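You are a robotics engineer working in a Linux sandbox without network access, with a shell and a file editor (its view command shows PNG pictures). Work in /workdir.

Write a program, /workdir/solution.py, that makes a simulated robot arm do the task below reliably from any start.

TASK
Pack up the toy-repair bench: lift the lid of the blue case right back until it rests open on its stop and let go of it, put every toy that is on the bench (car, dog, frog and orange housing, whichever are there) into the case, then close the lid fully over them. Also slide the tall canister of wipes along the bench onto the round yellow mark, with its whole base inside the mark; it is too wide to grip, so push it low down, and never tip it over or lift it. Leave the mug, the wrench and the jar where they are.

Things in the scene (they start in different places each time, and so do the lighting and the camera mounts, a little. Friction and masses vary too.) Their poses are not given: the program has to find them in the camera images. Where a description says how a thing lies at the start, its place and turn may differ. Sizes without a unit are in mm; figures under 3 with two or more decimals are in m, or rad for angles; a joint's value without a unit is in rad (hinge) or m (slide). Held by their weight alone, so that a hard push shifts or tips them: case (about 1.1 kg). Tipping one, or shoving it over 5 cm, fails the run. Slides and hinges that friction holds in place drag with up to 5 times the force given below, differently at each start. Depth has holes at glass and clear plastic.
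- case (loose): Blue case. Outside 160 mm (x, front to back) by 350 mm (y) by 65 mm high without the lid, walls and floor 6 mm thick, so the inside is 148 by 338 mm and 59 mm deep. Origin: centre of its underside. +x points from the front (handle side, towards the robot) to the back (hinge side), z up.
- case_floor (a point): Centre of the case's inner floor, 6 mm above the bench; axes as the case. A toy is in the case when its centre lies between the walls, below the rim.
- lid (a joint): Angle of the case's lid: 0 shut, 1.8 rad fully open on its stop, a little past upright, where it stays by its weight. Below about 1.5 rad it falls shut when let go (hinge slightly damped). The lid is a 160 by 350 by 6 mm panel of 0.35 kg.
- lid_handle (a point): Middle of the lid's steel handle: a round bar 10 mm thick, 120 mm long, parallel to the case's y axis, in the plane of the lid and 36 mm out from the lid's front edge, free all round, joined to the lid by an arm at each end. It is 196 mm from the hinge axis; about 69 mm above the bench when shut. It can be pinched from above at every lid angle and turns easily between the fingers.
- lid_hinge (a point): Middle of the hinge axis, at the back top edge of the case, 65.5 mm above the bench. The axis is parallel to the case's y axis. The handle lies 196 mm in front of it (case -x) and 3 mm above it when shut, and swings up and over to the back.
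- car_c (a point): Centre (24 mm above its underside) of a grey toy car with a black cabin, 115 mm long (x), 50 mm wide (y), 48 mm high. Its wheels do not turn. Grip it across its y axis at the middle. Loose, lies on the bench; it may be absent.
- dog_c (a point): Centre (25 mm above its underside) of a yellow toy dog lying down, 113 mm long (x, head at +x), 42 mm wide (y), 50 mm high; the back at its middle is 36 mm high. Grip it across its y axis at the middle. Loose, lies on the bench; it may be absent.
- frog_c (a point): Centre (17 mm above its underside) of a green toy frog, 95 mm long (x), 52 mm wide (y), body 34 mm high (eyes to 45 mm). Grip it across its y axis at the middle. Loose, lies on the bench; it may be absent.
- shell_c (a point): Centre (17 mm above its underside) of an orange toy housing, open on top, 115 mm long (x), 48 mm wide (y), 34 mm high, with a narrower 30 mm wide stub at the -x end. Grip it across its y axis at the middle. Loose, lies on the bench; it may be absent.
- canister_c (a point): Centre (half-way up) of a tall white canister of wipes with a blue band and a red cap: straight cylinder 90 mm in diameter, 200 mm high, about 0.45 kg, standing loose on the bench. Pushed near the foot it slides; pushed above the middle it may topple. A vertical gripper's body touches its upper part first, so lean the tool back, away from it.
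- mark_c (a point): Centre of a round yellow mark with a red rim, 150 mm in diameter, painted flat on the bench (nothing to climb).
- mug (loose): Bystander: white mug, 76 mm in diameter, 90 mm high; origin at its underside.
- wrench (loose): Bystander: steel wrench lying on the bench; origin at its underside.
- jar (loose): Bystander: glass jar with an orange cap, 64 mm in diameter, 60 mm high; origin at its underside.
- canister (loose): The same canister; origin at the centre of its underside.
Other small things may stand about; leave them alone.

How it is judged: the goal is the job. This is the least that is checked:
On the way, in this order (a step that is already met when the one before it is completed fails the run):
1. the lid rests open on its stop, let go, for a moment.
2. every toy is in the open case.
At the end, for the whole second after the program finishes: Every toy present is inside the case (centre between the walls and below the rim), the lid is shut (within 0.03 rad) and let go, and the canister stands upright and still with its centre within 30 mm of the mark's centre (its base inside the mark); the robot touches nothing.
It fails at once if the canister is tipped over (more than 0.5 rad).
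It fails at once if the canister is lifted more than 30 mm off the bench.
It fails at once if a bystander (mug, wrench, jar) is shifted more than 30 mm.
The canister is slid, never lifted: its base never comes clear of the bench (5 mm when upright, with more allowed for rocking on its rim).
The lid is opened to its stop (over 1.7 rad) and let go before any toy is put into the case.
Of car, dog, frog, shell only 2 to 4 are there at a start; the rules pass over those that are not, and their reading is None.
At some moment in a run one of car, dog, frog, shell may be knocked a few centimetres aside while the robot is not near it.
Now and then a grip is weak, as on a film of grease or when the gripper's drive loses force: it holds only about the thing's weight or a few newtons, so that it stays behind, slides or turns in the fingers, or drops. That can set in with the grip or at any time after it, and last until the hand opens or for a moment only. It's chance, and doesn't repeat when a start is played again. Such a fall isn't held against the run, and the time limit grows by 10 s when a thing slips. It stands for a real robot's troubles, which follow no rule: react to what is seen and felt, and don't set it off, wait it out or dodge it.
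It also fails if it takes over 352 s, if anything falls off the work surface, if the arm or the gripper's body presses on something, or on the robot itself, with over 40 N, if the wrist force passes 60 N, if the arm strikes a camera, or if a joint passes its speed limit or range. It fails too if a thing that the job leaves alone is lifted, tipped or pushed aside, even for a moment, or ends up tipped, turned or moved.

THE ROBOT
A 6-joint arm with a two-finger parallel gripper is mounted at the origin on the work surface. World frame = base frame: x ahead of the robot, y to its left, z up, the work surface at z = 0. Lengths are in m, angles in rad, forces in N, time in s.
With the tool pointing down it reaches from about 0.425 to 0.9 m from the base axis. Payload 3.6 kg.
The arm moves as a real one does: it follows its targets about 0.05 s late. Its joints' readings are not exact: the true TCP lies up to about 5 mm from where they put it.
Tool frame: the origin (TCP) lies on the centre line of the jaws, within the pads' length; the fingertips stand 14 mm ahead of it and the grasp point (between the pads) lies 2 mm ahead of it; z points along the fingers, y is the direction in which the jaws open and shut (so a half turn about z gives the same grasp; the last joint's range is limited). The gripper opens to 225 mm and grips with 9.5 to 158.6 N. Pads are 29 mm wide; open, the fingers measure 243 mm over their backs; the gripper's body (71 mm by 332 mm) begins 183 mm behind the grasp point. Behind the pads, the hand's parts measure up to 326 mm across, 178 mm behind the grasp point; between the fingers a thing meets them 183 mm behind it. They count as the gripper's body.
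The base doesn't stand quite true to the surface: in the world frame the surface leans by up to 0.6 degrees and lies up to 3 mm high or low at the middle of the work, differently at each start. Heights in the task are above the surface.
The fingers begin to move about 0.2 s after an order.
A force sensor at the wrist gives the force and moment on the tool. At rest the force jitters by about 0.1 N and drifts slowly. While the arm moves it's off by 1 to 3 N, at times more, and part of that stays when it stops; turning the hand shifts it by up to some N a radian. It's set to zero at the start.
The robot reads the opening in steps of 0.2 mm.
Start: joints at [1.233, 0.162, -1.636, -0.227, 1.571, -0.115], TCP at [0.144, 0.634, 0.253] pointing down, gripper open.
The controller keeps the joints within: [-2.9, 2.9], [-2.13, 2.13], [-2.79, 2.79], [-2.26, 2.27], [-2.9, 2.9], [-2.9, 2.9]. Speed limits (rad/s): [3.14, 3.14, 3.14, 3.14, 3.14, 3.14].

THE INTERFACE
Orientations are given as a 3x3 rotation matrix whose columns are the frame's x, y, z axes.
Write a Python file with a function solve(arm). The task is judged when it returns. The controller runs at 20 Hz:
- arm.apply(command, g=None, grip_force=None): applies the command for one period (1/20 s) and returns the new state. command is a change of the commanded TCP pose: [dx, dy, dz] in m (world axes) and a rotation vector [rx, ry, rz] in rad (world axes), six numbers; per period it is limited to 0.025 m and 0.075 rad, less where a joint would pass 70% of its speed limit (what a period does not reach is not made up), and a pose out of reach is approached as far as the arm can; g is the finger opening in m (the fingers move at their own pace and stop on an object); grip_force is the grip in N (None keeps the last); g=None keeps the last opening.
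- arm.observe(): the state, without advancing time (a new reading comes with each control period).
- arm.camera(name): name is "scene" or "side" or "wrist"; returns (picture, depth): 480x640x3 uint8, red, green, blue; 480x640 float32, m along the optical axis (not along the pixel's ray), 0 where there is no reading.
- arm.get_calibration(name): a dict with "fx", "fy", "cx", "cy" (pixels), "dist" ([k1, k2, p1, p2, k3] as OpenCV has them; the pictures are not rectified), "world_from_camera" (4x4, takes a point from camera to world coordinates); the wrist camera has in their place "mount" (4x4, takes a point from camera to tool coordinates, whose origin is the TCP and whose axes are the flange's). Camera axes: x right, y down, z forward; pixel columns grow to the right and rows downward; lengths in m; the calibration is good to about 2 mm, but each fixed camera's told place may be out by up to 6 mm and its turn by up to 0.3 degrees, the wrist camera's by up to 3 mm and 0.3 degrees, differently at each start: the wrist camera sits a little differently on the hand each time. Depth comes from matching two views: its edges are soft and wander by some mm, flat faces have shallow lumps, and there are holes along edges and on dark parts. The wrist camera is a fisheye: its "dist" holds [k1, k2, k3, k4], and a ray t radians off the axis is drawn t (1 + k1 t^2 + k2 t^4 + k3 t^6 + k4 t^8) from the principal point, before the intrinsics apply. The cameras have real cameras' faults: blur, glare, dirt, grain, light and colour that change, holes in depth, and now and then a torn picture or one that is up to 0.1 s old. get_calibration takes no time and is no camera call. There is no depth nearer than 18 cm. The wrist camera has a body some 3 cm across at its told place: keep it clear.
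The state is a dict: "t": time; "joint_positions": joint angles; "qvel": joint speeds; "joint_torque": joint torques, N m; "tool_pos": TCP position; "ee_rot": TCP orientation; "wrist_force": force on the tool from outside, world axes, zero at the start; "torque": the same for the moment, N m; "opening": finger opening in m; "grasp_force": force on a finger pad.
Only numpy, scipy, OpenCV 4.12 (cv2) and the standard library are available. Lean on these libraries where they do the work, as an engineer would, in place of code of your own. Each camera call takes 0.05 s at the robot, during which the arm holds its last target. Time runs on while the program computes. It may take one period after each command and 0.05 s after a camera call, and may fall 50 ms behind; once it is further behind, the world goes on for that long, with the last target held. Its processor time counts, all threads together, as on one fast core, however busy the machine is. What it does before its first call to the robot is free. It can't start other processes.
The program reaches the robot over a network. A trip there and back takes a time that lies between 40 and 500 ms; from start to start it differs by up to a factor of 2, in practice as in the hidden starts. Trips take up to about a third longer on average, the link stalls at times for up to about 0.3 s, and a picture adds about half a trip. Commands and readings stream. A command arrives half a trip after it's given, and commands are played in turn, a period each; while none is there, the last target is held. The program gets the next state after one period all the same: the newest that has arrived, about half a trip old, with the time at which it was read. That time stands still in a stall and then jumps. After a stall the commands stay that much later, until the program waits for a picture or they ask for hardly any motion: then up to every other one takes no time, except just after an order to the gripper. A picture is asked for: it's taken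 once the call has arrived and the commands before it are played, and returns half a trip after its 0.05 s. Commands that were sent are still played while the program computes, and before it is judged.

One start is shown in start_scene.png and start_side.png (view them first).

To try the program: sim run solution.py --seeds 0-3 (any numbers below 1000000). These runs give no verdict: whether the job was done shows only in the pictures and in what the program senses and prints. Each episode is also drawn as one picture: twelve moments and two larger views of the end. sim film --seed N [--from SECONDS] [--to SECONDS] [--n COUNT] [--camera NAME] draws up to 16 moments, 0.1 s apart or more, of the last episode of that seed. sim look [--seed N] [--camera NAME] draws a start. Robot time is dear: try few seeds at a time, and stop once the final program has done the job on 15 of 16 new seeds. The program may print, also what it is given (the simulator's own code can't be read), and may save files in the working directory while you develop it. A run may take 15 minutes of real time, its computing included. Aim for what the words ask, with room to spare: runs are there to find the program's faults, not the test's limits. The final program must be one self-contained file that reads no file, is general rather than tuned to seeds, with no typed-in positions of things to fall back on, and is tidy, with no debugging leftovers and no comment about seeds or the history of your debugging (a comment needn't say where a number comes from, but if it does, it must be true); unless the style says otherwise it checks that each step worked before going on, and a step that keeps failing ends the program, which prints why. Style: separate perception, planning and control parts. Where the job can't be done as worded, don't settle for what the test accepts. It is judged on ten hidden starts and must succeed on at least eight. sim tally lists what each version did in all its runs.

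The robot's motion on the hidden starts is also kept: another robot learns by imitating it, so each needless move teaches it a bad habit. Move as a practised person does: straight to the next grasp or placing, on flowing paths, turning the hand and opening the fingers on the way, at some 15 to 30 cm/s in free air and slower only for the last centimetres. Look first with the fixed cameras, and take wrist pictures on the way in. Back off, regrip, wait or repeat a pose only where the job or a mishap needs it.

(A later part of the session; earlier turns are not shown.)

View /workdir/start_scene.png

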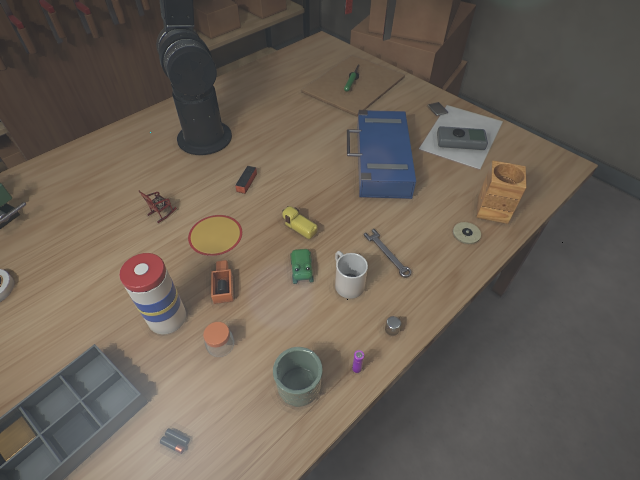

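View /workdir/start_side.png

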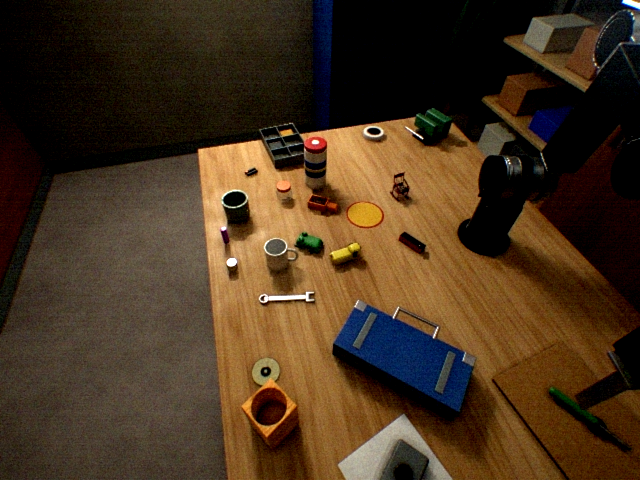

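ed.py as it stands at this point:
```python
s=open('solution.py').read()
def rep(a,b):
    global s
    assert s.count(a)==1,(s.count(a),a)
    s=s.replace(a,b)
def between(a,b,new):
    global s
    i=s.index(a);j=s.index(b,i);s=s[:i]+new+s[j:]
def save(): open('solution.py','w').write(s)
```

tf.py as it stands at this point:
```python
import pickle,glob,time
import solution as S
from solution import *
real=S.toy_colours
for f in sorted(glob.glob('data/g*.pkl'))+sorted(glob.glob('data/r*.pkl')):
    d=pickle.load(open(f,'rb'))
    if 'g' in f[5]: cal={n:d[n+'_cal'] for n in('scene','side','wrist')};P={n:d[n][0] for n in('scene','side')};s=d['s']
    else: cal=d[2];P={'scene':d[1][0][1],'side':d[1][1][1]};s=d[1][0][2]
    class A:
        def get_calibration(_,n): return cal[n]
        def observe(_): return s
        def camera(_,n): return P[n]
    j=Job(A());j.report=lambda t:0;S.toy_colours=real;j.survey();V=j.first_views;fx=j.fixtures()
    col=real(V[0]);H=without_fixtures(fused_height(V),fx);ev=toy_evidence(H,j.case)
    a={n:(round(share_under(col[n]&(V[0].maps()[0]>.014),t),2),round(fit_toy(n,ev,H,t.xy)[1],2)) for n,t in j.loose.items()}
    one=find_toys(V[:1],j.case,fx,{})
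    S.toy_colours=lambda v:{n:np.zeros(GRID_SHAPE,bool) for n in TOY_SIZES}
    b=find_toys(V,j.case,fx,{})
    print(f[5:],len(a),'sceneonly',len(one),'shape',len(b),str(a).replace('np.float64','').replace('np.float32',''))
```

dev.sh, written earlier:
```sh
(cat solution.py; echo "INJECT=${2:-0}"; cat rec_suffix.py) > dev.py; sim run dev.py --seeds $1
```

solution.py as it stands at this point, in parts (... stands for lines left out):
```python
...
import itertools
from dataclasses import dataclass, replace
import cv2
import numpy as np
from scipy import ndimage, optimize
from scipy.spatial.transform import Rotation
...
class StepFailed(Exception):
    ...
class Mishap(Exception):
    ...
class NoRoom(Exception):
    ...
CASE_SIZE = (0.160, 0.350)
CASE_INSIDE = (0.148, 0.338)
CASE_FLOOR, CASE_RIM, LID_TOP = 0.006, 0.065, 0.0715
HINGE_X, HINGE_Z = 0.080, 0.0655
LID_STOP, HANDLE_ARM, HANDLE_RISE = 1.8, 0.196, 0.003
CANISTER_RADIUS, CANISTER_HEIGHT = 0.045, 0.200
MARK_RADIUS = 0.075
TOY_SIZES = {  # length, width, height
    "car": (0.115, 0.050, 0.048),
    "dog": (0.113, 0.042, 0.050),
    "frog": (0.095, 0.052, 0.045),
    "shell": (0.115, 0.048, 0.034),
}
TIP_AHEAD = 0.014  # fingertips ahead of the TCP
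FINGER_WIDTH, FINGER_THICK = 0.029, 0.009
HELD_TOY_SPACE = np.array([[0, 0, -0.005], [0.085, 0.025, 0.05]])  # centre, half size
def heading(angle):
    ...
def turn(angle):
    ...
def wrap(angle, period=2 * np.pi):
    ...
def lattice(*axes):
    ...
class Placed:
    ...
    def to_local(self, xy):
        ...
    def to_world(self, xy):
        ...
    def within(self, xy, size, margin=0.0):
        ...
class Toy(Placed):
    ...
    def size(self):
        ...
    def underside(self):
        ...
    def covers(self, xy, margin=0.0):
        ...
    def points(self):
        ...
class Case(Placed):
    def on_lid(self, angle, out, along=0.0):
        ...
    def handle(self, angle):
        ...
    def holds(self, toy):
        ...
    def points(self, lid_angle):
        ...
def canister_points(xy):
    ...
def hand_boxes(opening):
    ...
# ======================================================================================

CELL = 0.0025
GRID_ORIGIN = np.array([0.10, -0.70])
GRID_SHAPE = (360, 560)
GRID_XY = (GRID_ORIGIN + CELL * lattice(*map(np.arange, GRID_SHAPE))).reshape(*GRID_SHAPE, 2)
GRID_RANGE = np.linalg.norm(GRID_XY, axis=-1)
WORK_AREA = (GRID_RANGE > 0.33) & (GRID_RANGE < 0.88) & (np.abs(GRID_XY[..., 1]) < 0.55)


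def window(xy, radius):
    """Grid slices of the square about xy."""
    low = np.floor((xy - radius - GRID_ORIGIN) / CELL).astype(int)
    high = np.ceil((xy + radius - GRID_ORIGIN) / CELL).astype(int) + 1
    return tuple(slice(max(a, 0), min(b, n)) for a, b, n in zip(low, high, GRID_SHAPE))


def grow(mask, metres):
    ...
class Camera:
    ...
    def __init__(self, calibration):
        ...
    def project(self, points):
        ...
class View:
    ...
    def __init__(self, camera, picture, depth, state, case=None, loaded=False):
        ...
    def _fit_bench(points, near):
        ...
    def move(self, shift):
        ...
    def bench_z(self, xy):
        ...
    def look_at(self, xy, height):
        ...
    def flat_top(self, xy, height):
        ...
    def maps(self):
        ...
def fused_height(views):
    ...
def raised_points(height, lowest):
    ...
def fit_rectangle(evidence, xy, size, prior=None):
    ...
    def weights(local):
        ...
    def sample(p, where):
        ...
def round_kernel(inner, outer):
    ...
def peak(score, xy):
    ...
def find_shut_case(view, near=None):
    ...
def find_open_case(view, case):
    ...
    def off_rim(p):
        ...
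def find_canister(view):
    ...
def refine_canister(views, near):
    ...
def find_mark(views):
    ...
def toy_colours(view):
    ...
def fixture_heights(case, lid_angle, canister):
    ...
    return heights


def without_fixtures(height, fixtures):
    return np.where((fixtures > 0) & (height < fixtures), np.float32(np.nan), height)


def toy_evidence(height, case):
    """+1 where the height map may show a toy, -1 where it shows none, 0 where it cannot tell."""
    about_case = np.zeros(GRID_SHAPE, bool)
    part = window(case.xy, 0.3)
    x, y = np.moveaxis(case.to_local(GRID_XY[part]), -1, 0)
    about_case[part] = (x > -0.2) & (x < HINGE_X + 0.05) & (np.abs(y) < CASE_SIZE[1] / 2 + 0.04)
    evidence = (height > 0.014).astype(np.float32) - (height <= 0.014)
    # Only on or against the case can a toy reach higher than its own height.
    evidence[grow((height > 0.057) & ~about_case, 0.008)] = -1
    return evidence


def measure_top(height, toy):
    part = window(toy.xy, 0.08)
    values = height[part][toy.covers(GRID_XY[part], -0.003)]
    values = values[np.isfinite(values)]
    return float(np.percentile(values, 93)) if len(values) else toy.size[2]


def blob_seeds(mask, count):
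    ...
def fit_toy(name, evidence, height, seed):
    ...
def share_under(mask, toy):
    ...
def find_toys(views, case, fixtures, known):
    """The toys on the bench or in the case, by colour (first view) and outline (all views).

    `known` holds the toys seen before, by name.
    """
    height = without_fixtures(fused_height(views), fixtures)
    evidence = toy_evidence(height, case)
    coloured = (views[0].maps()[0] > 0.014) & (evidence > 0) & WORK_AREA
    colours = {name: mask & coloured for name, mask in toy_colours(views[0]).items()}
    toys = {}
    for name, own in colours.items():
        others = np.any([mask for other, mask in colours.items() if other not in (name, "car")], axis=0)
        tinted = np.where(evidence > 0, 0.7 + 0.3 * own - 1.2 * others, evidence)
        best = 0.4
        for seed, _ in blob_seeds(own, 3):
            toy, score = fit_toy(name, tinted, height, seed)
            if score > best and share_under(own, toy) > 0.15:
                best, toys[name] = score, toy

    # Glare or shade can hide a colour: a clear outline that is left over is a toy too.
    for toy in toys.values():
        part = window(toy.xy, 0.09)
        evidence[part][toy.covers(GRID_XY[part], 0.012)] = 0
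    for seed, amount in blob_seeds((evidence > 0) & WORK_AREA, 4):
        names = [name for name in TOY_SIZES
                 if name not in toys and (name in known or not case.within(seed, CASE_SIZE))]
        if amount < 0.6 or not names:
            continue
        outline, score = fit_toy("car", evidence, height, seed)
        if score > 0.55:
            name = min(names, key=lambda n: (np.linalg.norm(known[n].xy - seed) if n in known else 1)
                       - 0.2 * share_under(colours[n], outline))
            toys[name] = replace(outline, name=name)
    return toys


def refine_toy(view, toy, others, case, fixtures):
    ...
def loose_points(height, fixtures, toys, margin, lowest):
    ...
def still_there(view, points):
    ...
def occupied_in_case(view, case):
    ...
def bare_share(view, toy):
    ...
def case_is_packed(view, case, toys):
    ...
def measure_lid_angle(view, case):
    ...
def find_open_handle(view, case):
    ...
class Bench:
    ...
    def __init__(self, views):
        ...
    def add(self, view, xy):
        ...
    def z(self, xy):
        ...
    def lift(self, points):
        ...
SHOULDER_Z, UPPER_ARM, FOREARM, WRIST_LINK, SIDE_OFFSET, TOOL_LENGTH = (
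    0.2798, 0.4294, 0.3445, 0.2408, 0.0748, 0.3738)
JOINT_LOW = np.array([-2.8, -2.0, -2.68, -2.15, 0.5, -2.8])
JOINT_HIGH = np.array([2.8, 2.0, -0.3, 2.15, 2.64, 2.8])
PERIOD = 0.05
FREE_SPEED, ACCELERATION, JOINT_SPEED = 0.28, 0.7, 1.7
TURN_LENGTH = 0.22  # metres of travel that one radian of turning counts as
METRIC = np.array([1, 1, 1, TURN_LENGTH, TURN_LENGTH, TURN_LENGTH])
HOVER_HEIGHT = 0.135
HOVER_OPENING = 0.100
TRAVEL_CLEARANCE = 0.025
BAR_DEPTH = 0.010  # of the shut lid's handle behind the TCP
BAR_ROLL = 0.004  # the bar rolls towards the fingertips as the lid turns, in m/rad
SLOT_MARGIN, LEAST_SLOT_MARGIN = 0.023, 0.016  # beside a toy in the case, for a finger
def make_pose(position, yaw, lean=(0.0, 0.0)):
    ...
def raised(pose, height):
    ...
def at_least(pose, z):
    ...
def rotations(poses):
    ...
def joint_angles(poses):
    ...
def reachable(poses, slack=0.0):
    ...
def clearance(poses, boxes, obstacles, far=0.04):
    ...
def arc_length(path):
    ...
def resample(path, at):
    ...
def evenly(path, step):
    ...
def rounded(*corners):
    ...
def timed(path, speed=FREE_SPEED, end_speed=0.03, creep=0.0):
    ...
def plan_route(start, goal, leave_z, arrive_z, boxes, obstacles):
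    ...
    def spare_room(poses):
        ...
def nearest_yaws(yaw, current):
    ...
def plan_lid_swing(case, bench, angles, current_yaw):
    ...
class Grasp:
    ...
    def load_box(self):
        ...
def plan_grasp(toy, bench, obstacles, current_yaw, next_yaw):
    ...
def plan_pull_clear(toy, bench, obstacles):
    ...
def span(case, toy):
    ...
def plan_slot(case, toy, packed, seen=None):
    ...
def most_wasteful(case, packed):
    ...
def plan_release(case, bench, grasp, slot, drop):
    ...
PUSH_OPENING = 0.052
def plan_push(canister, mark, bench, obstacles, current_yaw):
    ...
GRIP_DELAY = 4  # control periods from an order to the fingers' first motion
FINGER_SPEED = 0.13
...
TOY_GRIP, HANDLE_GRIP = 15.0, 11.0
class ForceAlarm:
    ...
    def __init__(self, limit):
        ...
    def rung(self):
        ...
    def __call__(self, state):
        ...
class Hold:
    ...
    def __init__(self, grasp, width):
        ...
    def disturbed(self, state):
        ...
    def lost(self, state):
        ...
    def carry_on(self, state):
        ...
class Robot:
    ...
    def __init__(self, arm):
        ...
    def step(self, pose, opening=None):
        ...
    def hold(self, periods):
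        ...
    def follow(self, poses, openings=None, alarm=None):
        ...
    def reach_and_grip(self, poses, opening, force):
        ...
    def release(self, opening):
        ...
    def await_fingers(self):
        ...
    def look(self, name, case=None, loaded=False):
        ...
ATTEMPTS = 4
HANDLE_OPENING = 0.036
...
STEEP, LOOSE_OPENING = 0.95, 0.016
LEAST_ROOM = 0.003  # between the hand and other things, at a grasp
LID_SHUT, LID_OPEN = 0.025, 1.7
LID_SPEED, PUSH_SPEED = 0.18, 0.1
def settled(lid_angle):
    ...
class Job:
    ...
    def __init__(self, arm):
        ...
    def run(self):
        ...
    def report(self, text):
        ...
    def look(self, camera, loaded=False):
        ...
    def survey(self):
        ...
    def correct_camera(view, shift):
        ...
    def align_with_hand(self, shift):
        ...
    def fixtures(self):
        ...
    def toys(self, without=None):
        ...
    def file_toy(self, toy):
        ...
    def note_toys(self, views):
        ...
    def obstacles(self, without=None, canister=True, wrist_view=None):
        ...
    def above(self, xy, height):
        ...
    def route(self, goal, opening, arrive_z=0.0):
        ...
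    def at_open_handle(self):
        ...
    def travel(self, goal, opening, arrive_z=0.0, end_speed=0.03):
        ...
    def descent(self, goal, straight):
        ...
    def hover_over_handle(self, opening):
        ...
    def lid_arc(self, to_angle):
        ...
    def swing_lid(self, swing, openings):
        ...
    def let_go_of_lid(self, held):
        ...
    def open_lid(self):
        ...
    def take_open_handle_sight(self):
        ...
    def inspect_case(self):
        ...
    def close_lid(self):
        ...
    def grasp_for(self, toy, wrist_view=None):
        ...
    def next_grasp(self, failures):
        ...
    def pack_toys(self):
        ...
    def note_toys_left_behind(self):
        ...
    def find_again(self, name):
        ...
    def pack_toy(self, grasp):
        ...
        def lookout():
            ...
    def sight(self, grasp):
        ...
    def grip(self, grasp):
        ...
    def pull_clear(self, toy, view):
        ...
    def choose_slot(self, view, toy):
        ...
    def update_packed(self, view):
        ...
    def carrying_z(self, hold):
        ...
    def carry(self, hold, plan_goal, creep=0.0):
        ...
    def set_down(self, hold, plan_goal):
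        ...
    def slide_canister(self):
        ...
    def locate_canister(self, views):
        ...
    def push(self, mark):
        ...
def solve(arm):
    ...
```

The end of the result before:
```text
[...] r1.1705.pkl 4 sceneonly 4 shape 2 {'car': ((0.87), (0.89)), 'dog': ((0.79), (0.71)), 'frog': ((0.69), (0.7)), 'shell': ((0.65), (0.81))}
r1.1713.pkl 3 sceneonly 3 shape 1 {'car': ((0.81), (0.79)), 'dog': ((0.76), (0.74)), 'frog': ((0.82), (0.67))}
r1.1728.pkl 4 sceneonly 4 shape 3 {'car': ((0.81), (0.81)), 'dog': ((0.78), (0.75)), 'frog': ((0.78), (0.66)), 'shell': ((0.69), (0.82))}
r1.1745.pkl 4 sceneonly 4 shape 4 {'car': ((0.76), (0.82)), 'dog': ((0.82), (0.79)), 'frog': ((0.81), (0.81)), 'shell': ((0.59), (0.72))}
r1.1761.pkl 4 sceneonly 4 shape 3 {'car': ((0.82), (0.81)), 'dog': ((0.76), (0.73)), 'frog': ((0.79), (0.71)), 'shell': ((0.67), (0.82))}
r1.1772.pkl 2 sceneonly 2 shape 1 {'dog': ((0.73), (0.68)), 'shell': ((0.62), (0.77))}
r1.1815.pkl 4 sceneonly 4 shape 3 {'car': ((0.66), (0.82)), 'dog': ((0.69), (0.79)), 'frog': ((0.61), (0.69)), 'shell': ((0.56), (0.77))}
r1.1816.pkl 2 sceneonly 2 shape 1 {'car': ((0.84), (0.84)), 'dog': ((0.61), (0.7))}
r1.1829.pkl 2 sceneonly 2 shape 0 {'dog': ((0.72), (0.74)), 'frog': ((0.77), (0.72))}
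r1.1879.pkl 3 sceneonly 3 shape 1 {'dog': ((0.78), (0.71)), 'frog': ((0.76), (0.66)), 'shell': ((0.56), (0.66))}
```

```bash
cd /workdir; cat > tg.py <<'E'
import pickle,glob
import solution as S
from solution import *
rf=S.fit_toy
for f in sorted(glob.glob('data/g*.pkl'))+sorted(glob.glob('data/r*.pkl')):
    d=pickle.load(open(f,'rb'))
    if 'g' in f[5]: cal={n:d[n+'_cal'] for n in('scene','side','wrist')};P={n:d[n][0] for n in('scene','side')};s=d['s']
    else: cal=d[2];P={'scene':d[1][0][1],'side':d[1][1][1]};s=d[1][0][2]
    class A:
        def get_calibration(_,n): return cal[n]
        def observe(_): return s
        def camera(_,n): return P[n]
    L=[]
    def spy(*a):
        t,sc=rf(*a);L.append((t,sc));return t,sc
    S.fit_toy=spy
    j=Job(A());j.report=lambda t:0;j.survey()
    print(f[5:],len(j.loose),[(t.name,t.xy.round(2).tolist(),round(t.top,3),round(float(sc),2)) for t,sc in L if not any(t is o for o in j.loose.values())])
E
OMP_NUM_THREADS=1 python3 tg.py
```

```text
g0.pkl 3 [('car', [0.64, 0.07], 0.038, -0.24), ('car', [0.53, -0.15], 0.031, -0.2), ('dog', [0.63, -0.31], 0.049, 0.7), ('shell', [0.54, -0.15], 0.031, 0.73), ('shell', [0.18, -0.29], 0.047, -0.24), ('car', [0.12, 0.54], 0.036, 0.4)]
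g1.pkl 2 [('car', [0.45, -0.1], 0.052, 0.72), ('shell', [0.21, -0.29], 0.05, -0.32)]
g10.pkl 4 [('car', [0.55, -0.19], 0.05, 0.86), ('car', [0.45, -0.03], 0.029, -0.08), ('dog', [0.65, -0.02], 0.047, 0.71), ('shell', [0.46, -0.02], 0.029, 0.66), ('shell', [0.18, -0.28], 0.048, -0.32)]
g11.pkl 2 [('car', [0.48, -0.07], 0.049, 0.84), ('car', [0.54, 0.04], 0.029, -0.18), ('shell', [0.55, 0.05], 0.029, 0.71)]
g2.pkl 2 [('car', [0.57, -0.33], 0.03, -0.2), ('car', [0.5, 0.02], 0.05, 0.75), ('shell', [0.57, -0.32], 0.032, 0.64), ('shell', [0.09, 0.48], 0.017, 0.0), ('car', [0.1, 0.48], 0.017, 0.0)]
g3.pkl 2 [('car', [0.6, -0.24], 0.028, -0.26), ('dog', [0.55, -0.08], 0.05, 0.69), ('shell', [0.6, -0.23], 0.028, 0.62), ('shell', [0.21, -0.29], 0.048, -0.29), ('car', [0.15, 0.53], 0.034, 0.55)]
g4.pkl 4 [('car', [0.62, -0.11], 0.05, 0.82), ('dog', [0.45, -0.21], 0.048, 0.72), ('shell', [0.43, -0.09], 0.031, 0.68)]
g5.pkl 2 [('car', [0.6, -0.15], 0.049, 0.79), ('shell', [0.18, -0.29], 0.047, -0.23)]
g6.pkl 2 []
g7.pkl 4 [('car', [0.7, 0.01], 0.051, 0.76), ('dog', [0.56, -0.27], 0.049, 0.56), ('car', [0.14, 0.56], 0.037, 0.63)]
g8.pkl 4 [('car', [0.56, -0.1], 0.049, 0.76), ('car', [0.68, -0.02], 0.029, -0.21), ('dog', [0.52, 0.06], 0.05, 0.7), ('shell', [0.68, -0.01], 0.03, 0.67)]
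g9.pkl 4 [('car', [0.62, -0.13], 0.049, 0.85), ('car', [0.51, -0.38], 0.028, -0.13), ('dog', [0.55, 0.03], 0.049, 0.61), ('shell', [0.52, -0.37], 0.029, 0.66), ('shell', [0.18, -0.29], 0.05, -0.03)]
r1.1505.pkl 4 [('car', [0.57, -0.19], 0.05, 0.82), ('car', [0.55, 0.04], 0.029, -0.21), ('dog', [0.68, 0.02], 0.05, 0.65), ('shell', [0.56, 0.05], 0.03, 0.69)]
r1.1509.pkl 2 [('car', [0.63, -0.12], 0.05, 0.84), ('shell', [0.14, 0.55], 0.036, 0.16), ('shell', [0.19, -0.32], 0.066, -0.02), ('shell', [0.14, 0.55], 0.036, 0.25)]
r1.1513.pkl 4 [('car', [0.67, -0.05], 0.049, 0.81), ('car', [0.67, -0.05], 0.049, 0.29), ('shell', [0.57, -0.18], 0.029, 0.7), ('shell', [0.19, -0.32], 0.048, 0.04)]
r1.1556.pkl 2 [('car', [0.6, -0.21], 0.029, -0.19), ('shell', [0.6, -0.21], 0.03, 0.78), ('shell', [0.22, 0.51], 0.016, 0.0)]
r1.1558.pkl 2 [('car', [0.62, -0.09], 0.049, 0.82), ('car', [0.46, -0.14], 0.029, -0.29), ('shell', [0.47, -0.14], 0.03, 0.73), ('shell', [0.19, -0.31], 0.055, -0.01)]
r1.1572.pkl 4 [('car', [0.5, -0.11], 0.05, 0.78), ('shell', [0.62, -0.08], 0.029, 0.76), ('shell', [0.18, -0.3], 0.049, -0.3)]
r1.1616.pkl 2 [('car', [0.57, -0.05], 0.051, 0.81), ('car', [0.45, 0.02], 0.029, -0.16), ('shell', [0.45, 0.02], 0.03, 0.61)]
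r1.1650.pkl 4 [('car', [0.62, 0.58], 0.041, 0.58), ('car', [0.42, 0.05], 0.028, -0.2), ('frog', [0.13, 0.57], 0.036, 0.28), ('shell', [0.43, 0.05], 0.028, 0.73), ('shell', [0.22, -0.29], 0.046, -0.35)]
r1.1667.pkl 2 [('car', [0.46, -0.05], 0.03, -0.16), ('dog', [0.59, -0.11], 0.049, 0.73), ('shell', [0.46, -0.05], 0.03, 0.71)]
r1.1672.pkl 3 [('car', [0.47, -0.04], 0.037, -0.26), ('dog', [0.63, -0.08], 0.05, 0.61), ('frog', [0.47, -0.04], 0.038, 0.61), ('shell', [0.57, -0.33], 0.031, 0.7), ('shell', [0.18, -0.29], 0.048, -0.27)]
r1.1678.pkl 4 [('car', [0.65, -0.1], 0.049, 0.78), ('car', [0.55, 0.01], 0.029, -0.04), ('dog', [0.65, -0.3], 0.049, 0.73), ('shell', [0.54, 0.02], 0.029, 0.65)]
r1.1693.pkl 4 [('car', [0.52, -0.03], 0.05, 0.78), ('car', [0.68, 0.02], 0.03, 0.03), ('dog', [0.56, -0.35], 0.049, 0.75), ('shell', [0.68, 0.03], 0.03, 0.59)]
r1.1705.pkl 4 [('car', [0.64, -0.13], 0.048, 0.86), ('car', [0.56, 0.06], 0.028, -0.15), ('dog', [0.53, -0.05], 0.05, 0.69), ('shell', [0.57, 0.08], 0.029, 0.74), ('shell', [0.18, -0.29], 0.048, -0.25)]
r1.1713.pkl 3 [('car', [0.58, -0.04], 0.048, 0.76), ('dog', [0.7, 0.08], 0.05, 0.7)]
r1.1728.pkl 4 [('car', [0.5, 0.02], 0.049, 0.78), ('car', [0.65, 0.01], 0.029, -0.1), ('dog', [0.47, -0.19], 0.048, 0.72), ('shell', [0.67, -0.02], 0.029, 0.75), ('shell', [0.21, -0.29], 0.046, -0.35)]
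r1.1745.pkl 4 [('car', [0.47, -0.12], 0.049, 0.77), ('dog', [0.52, -0.35], 0.049, 0.76), ('shell', [0.62, -0.0], 0.029, 0.64), ('shell', [0.19, -0.3], 0.048, -0.23)]
r1.1761.pkl 4 [('car', [0.62, -0.11], 0.05, 0.75), ('shell', [0.43, -0.09], 0.032, 0.75)]
r1.1772.pkl 2 [('car', [0.6, -0.06], 0.029, -0.2), ('dog', [0.6, -0.31], 0.051, 0.64), ('shell', [0.6, -0.05], 0.029, 0.69), ('shell', [0.18, -0.3], 0.048, -0.17), ('car', [0.13, 0.52], 0.037, 0.42)]
r1.1815.pkl 4 [('car', [0.51, -0.09], 0.048, 0.36), ('car', [0.51, -0.09], 0.048, 0.75), ('dog', [0.71, 0.04], 0.051, 0.72), ('shell', [0.48, 0.03], 0.029, 0.67)]
r1.1816.pkl 2 [('car', [0.51, -0.06], 0.048, 0.79), ('dog', [0.59, -0.16], 0.052, 0.63), ('shell', [0.19, -0.28], 0.048, -0.32)]
r1.1829.pkl 2 [('dog', [0.49, -0.13], 0.051, 0.68), ('shell', [0.2, -0.29], 0.047, -0.33)]
r1.1879.pkl 3 [('dog', [0.57, -0.19], 0.051, 0.68), ('shell', [0.49, 0.02], 0.029, 0.58), ('shell', [0.13, 0.59], 0.036, 0.32)]
```

```bash
cd /workdir; cat > edit11.py <<'E'
from ed import *
between('def toy_evidence(','def measure_top','''def about_case(case):
    """Grid cells where a toy could lie in, on or against the case."""
    cells = np.zeros(GRID_SHAPE, bool)
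    part = window(case.xy, 0.3)
    x, y = np.moveaxis(case.to_local(GRID_XY[part]), -1, 0)
    cells[part] = (x > -0.2) & (x < HINGE_X + 0.05) & (np.abs(y) < CASE_SIZE[1] / 2 + 0.04)
    return cells


def toy_evidence(height, case):
    """+1 where the height map may show a toy, -1 where it shows none, 0 where it cannot tell."""
    evidence = (height > 0.014).astype(np.float32) - (height <= 0.014)
    # Only on or against the case can a toy reach higher than its own height.
    evidence[grow((height > 0.057) & ~about_case(case), 0.008)] = -1
    return evidence


''')
rep('''(np.abs(GRID_XY[..., 1]) < 0.55)
''','''(np.abs(GRID_XY[..., 1]) < 0.55)
# Toys are looked for ahead of the robot; tools of a toy's size and colour lie out at the sides.
AHEAD = WORK_AREA & (GRID_XY[..., 0] > 0.28) & (np.abs(GRID_XY[..., 1] + 0.07) < 0.45)
''')
rep('''    coloured = (views[0].maps()[0] > 0.014) & (evidence > 0) & WORK_AREA
''','''    area = AHEAD | about_case(case)
    coloured = (views[0].maps()[0] > 0.014) & (evidence > 0) & area
''')
rep('blob_seeds((evidence > 0) & WORK_AREA, 4)','blob_seeds((evidence > 0) & area, 4)')
rep('''fit_toy("car", evidence, height, seed)
        if score > 0.55:''','''fit_toy("frog", evidence, height, seed)  # the shortest: it fits within them all
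        if score > 0.6:''')
save()
E
python3 edit11.py; OMP_NUM_THREADS=1 python3 tf.py | awk '{printf "%s:%s/%s/%s  ",$1,$2,$4,$6}'; echo; bash dev.sh 42,44,47 1
```

```text
g0.pkl:3/3/2  g1.pkl:2/2/2  g10.pkl:4/4/3  g11.pkl:2/2/2  g2.pkl:2/2/2  g3.pkl:2/2/2  g4.pkl:4/4/4  g5.pkl:2/2/2  g6.pkl:2/2/2  g7.pkl:3/3/2  g8.pkl:4/4/4  g9.pkl:4/4/3  r1.1505.pkl:4/4/3  r1.1509.pkl:2/2/2  r1.1513.pkl:4/4/3  r1.1556.pkl:2/2/2  r1.1558.pkl:2/2/2  r1.1572.pkl:4/4/3  r1.1616.pkl:2/2/2  r1.1650.pkl:4/4/4  r1.1667.pkl:2/2/1  r1.1672.pkl:3/3/2  r1.1678.pkl:4/4/3  r1.1693.pkl:4/4/4  r1.1705.pkl:4/4/4  r1.1713.pkl:3/3/2  r1.1728.pkl:4/4/4  r1.1745.pkl:4/4/4  r1.1761.pkl:4/4/4  r1.1772.pkl:2/2/1  r1.1815.pkl:4/4/4  r1.1816.pkl:2/2/2  r1.1829.pkl:2/2/1  r1.1879.pkl:3/3/3  
seed 42: ran (71.52 s, 2.15 s of it while the program computed)
  peaks (forces smoothed over 0.04 s; joint_speed as a share of its limit): {'wrist_N': 9.2, 'joint_speed': 0.5}
  printed:
    [  0.9 s] toys on the bench: car, dog, frog, shell
    [  9.8 s] lid at 1.79 rad
      INJECT at 18.5333 [0.41  0.257 0.144]
    [ 19.5 s] car: it slipped from the fingers
      INJECT at 27.8083 [0.505 0.166 0.142]
    [ 29.5 s] shell: it slipped from the fingers
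      INJECT at 39.325 [0.531 0.173 0.145]
    [ 40.3 s] frog: it slipped from the fingers
    [ 53.3 s] dog is in the case
    [ 61.3 s] lid at 0.00 rad
    [ 61.3 s] canister 249 mm from the mark's centre
    [ 69.9 s] canister 5 mm from the mark's centre
    [ 69.9 s] the job is done
    cpu pauses [0.53, 0.11, 0.07, 0.13, 0.09, 0.3, 0.11, 0.1, 0.3, 0.08, 0.21, 0.31, 0.08, 0.21, 0.35, 0.22, 0.43]
    rec 1.1613
seed 44: ran (74.98 s, 1.73 s of it while the program computed)
  peaks (forces smoothed over 0.04 s; joint_speed as a share of its limit): {'wrist_N': 16.14, 'joint_speed': 0.44}
  printed:
    [  0.9 s] toys on the bench: car, dog, frog, shell
    [  9.7 s] lid at 1.84 rad
    [ 15.6 s] shell: it slipped from the fingers
    [ 25.8 s] shell is in the case
    [ 36.3 s] dog is in the case
    [ 47.0 s] car is in the case
      INJECT at 55.8083 [0.53  0.116 0.138]
    [ 56.6 s] frog: it slipped from the fingers
    [ 65.0 s] lid at 0.01 rad
    [ 65.0 s] canister 215 mm from the mark's centre
    [ 73.4 s] canister 6 mm from the mark's centre
    [ 73.4 s] the job is done
    cpu pauses [0.47, 0.11, 0.08, 0.07, 0.36, 0.1, 0.1, 0.11, 0.15, 0.1, 0.19, 0.11, 0.23, 0.4, 0.14, 0.46]
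    rec 1.1815
seed 47: ran (82.38 s, 2.24 s of it while the program computed)
  peaks (forces smoothed over 0.04 s; joint_speed as a share of its limit): {'wrist_N': 27.98, 'joint_speed': 0.43}
  printed:
    [  0.8 s] toys on the bench: car, dog, frog, shell
      INJECT at 5.675 [0.48  0.17  0.066]
    [  9.5 s] lid at 1.84 rad
      INJECT at 16.6333 [0.506 0.169 0.133]
    [ 17.6 s] car: it slipped from the fingers
      INJECT at 24.625 [0.438 0.304 0.136]
    [ 25.8 s] car: it slipped out over its place
    [ 37.5 s] frog is in the case
    [ 43.9 s] shell: it slipped from the fingers
    [ 53.6 s] shell is in the case
    [ 65.4 s] dog is in the case
    [ 73.4 s] lid at 0.01 rad
    [ 73.4 s] canister 151 mm from the mark's centre
    [ 80.8 s] canister 3 mm from the mark's centre
    [ 80.8 s] the job is done
    cpu pauses [0.5, 0.11, 0.06, 0.12, 0.35, 0.11, 0.35, 0.1, 0.17, 0.12, 0.38, 0.13, 0.18, 0.11, 0.22, 0.29, 0.18, 0.52]
    rec 1.1513
seed 42 drawn, picture: /workdir/pics/film_53_42.png
seed 44 drawn, picture: /workdir/pics/film_53_44.png
seed 47 drawn, picture: /workdir/pics/film_53_47.png
3 run
```

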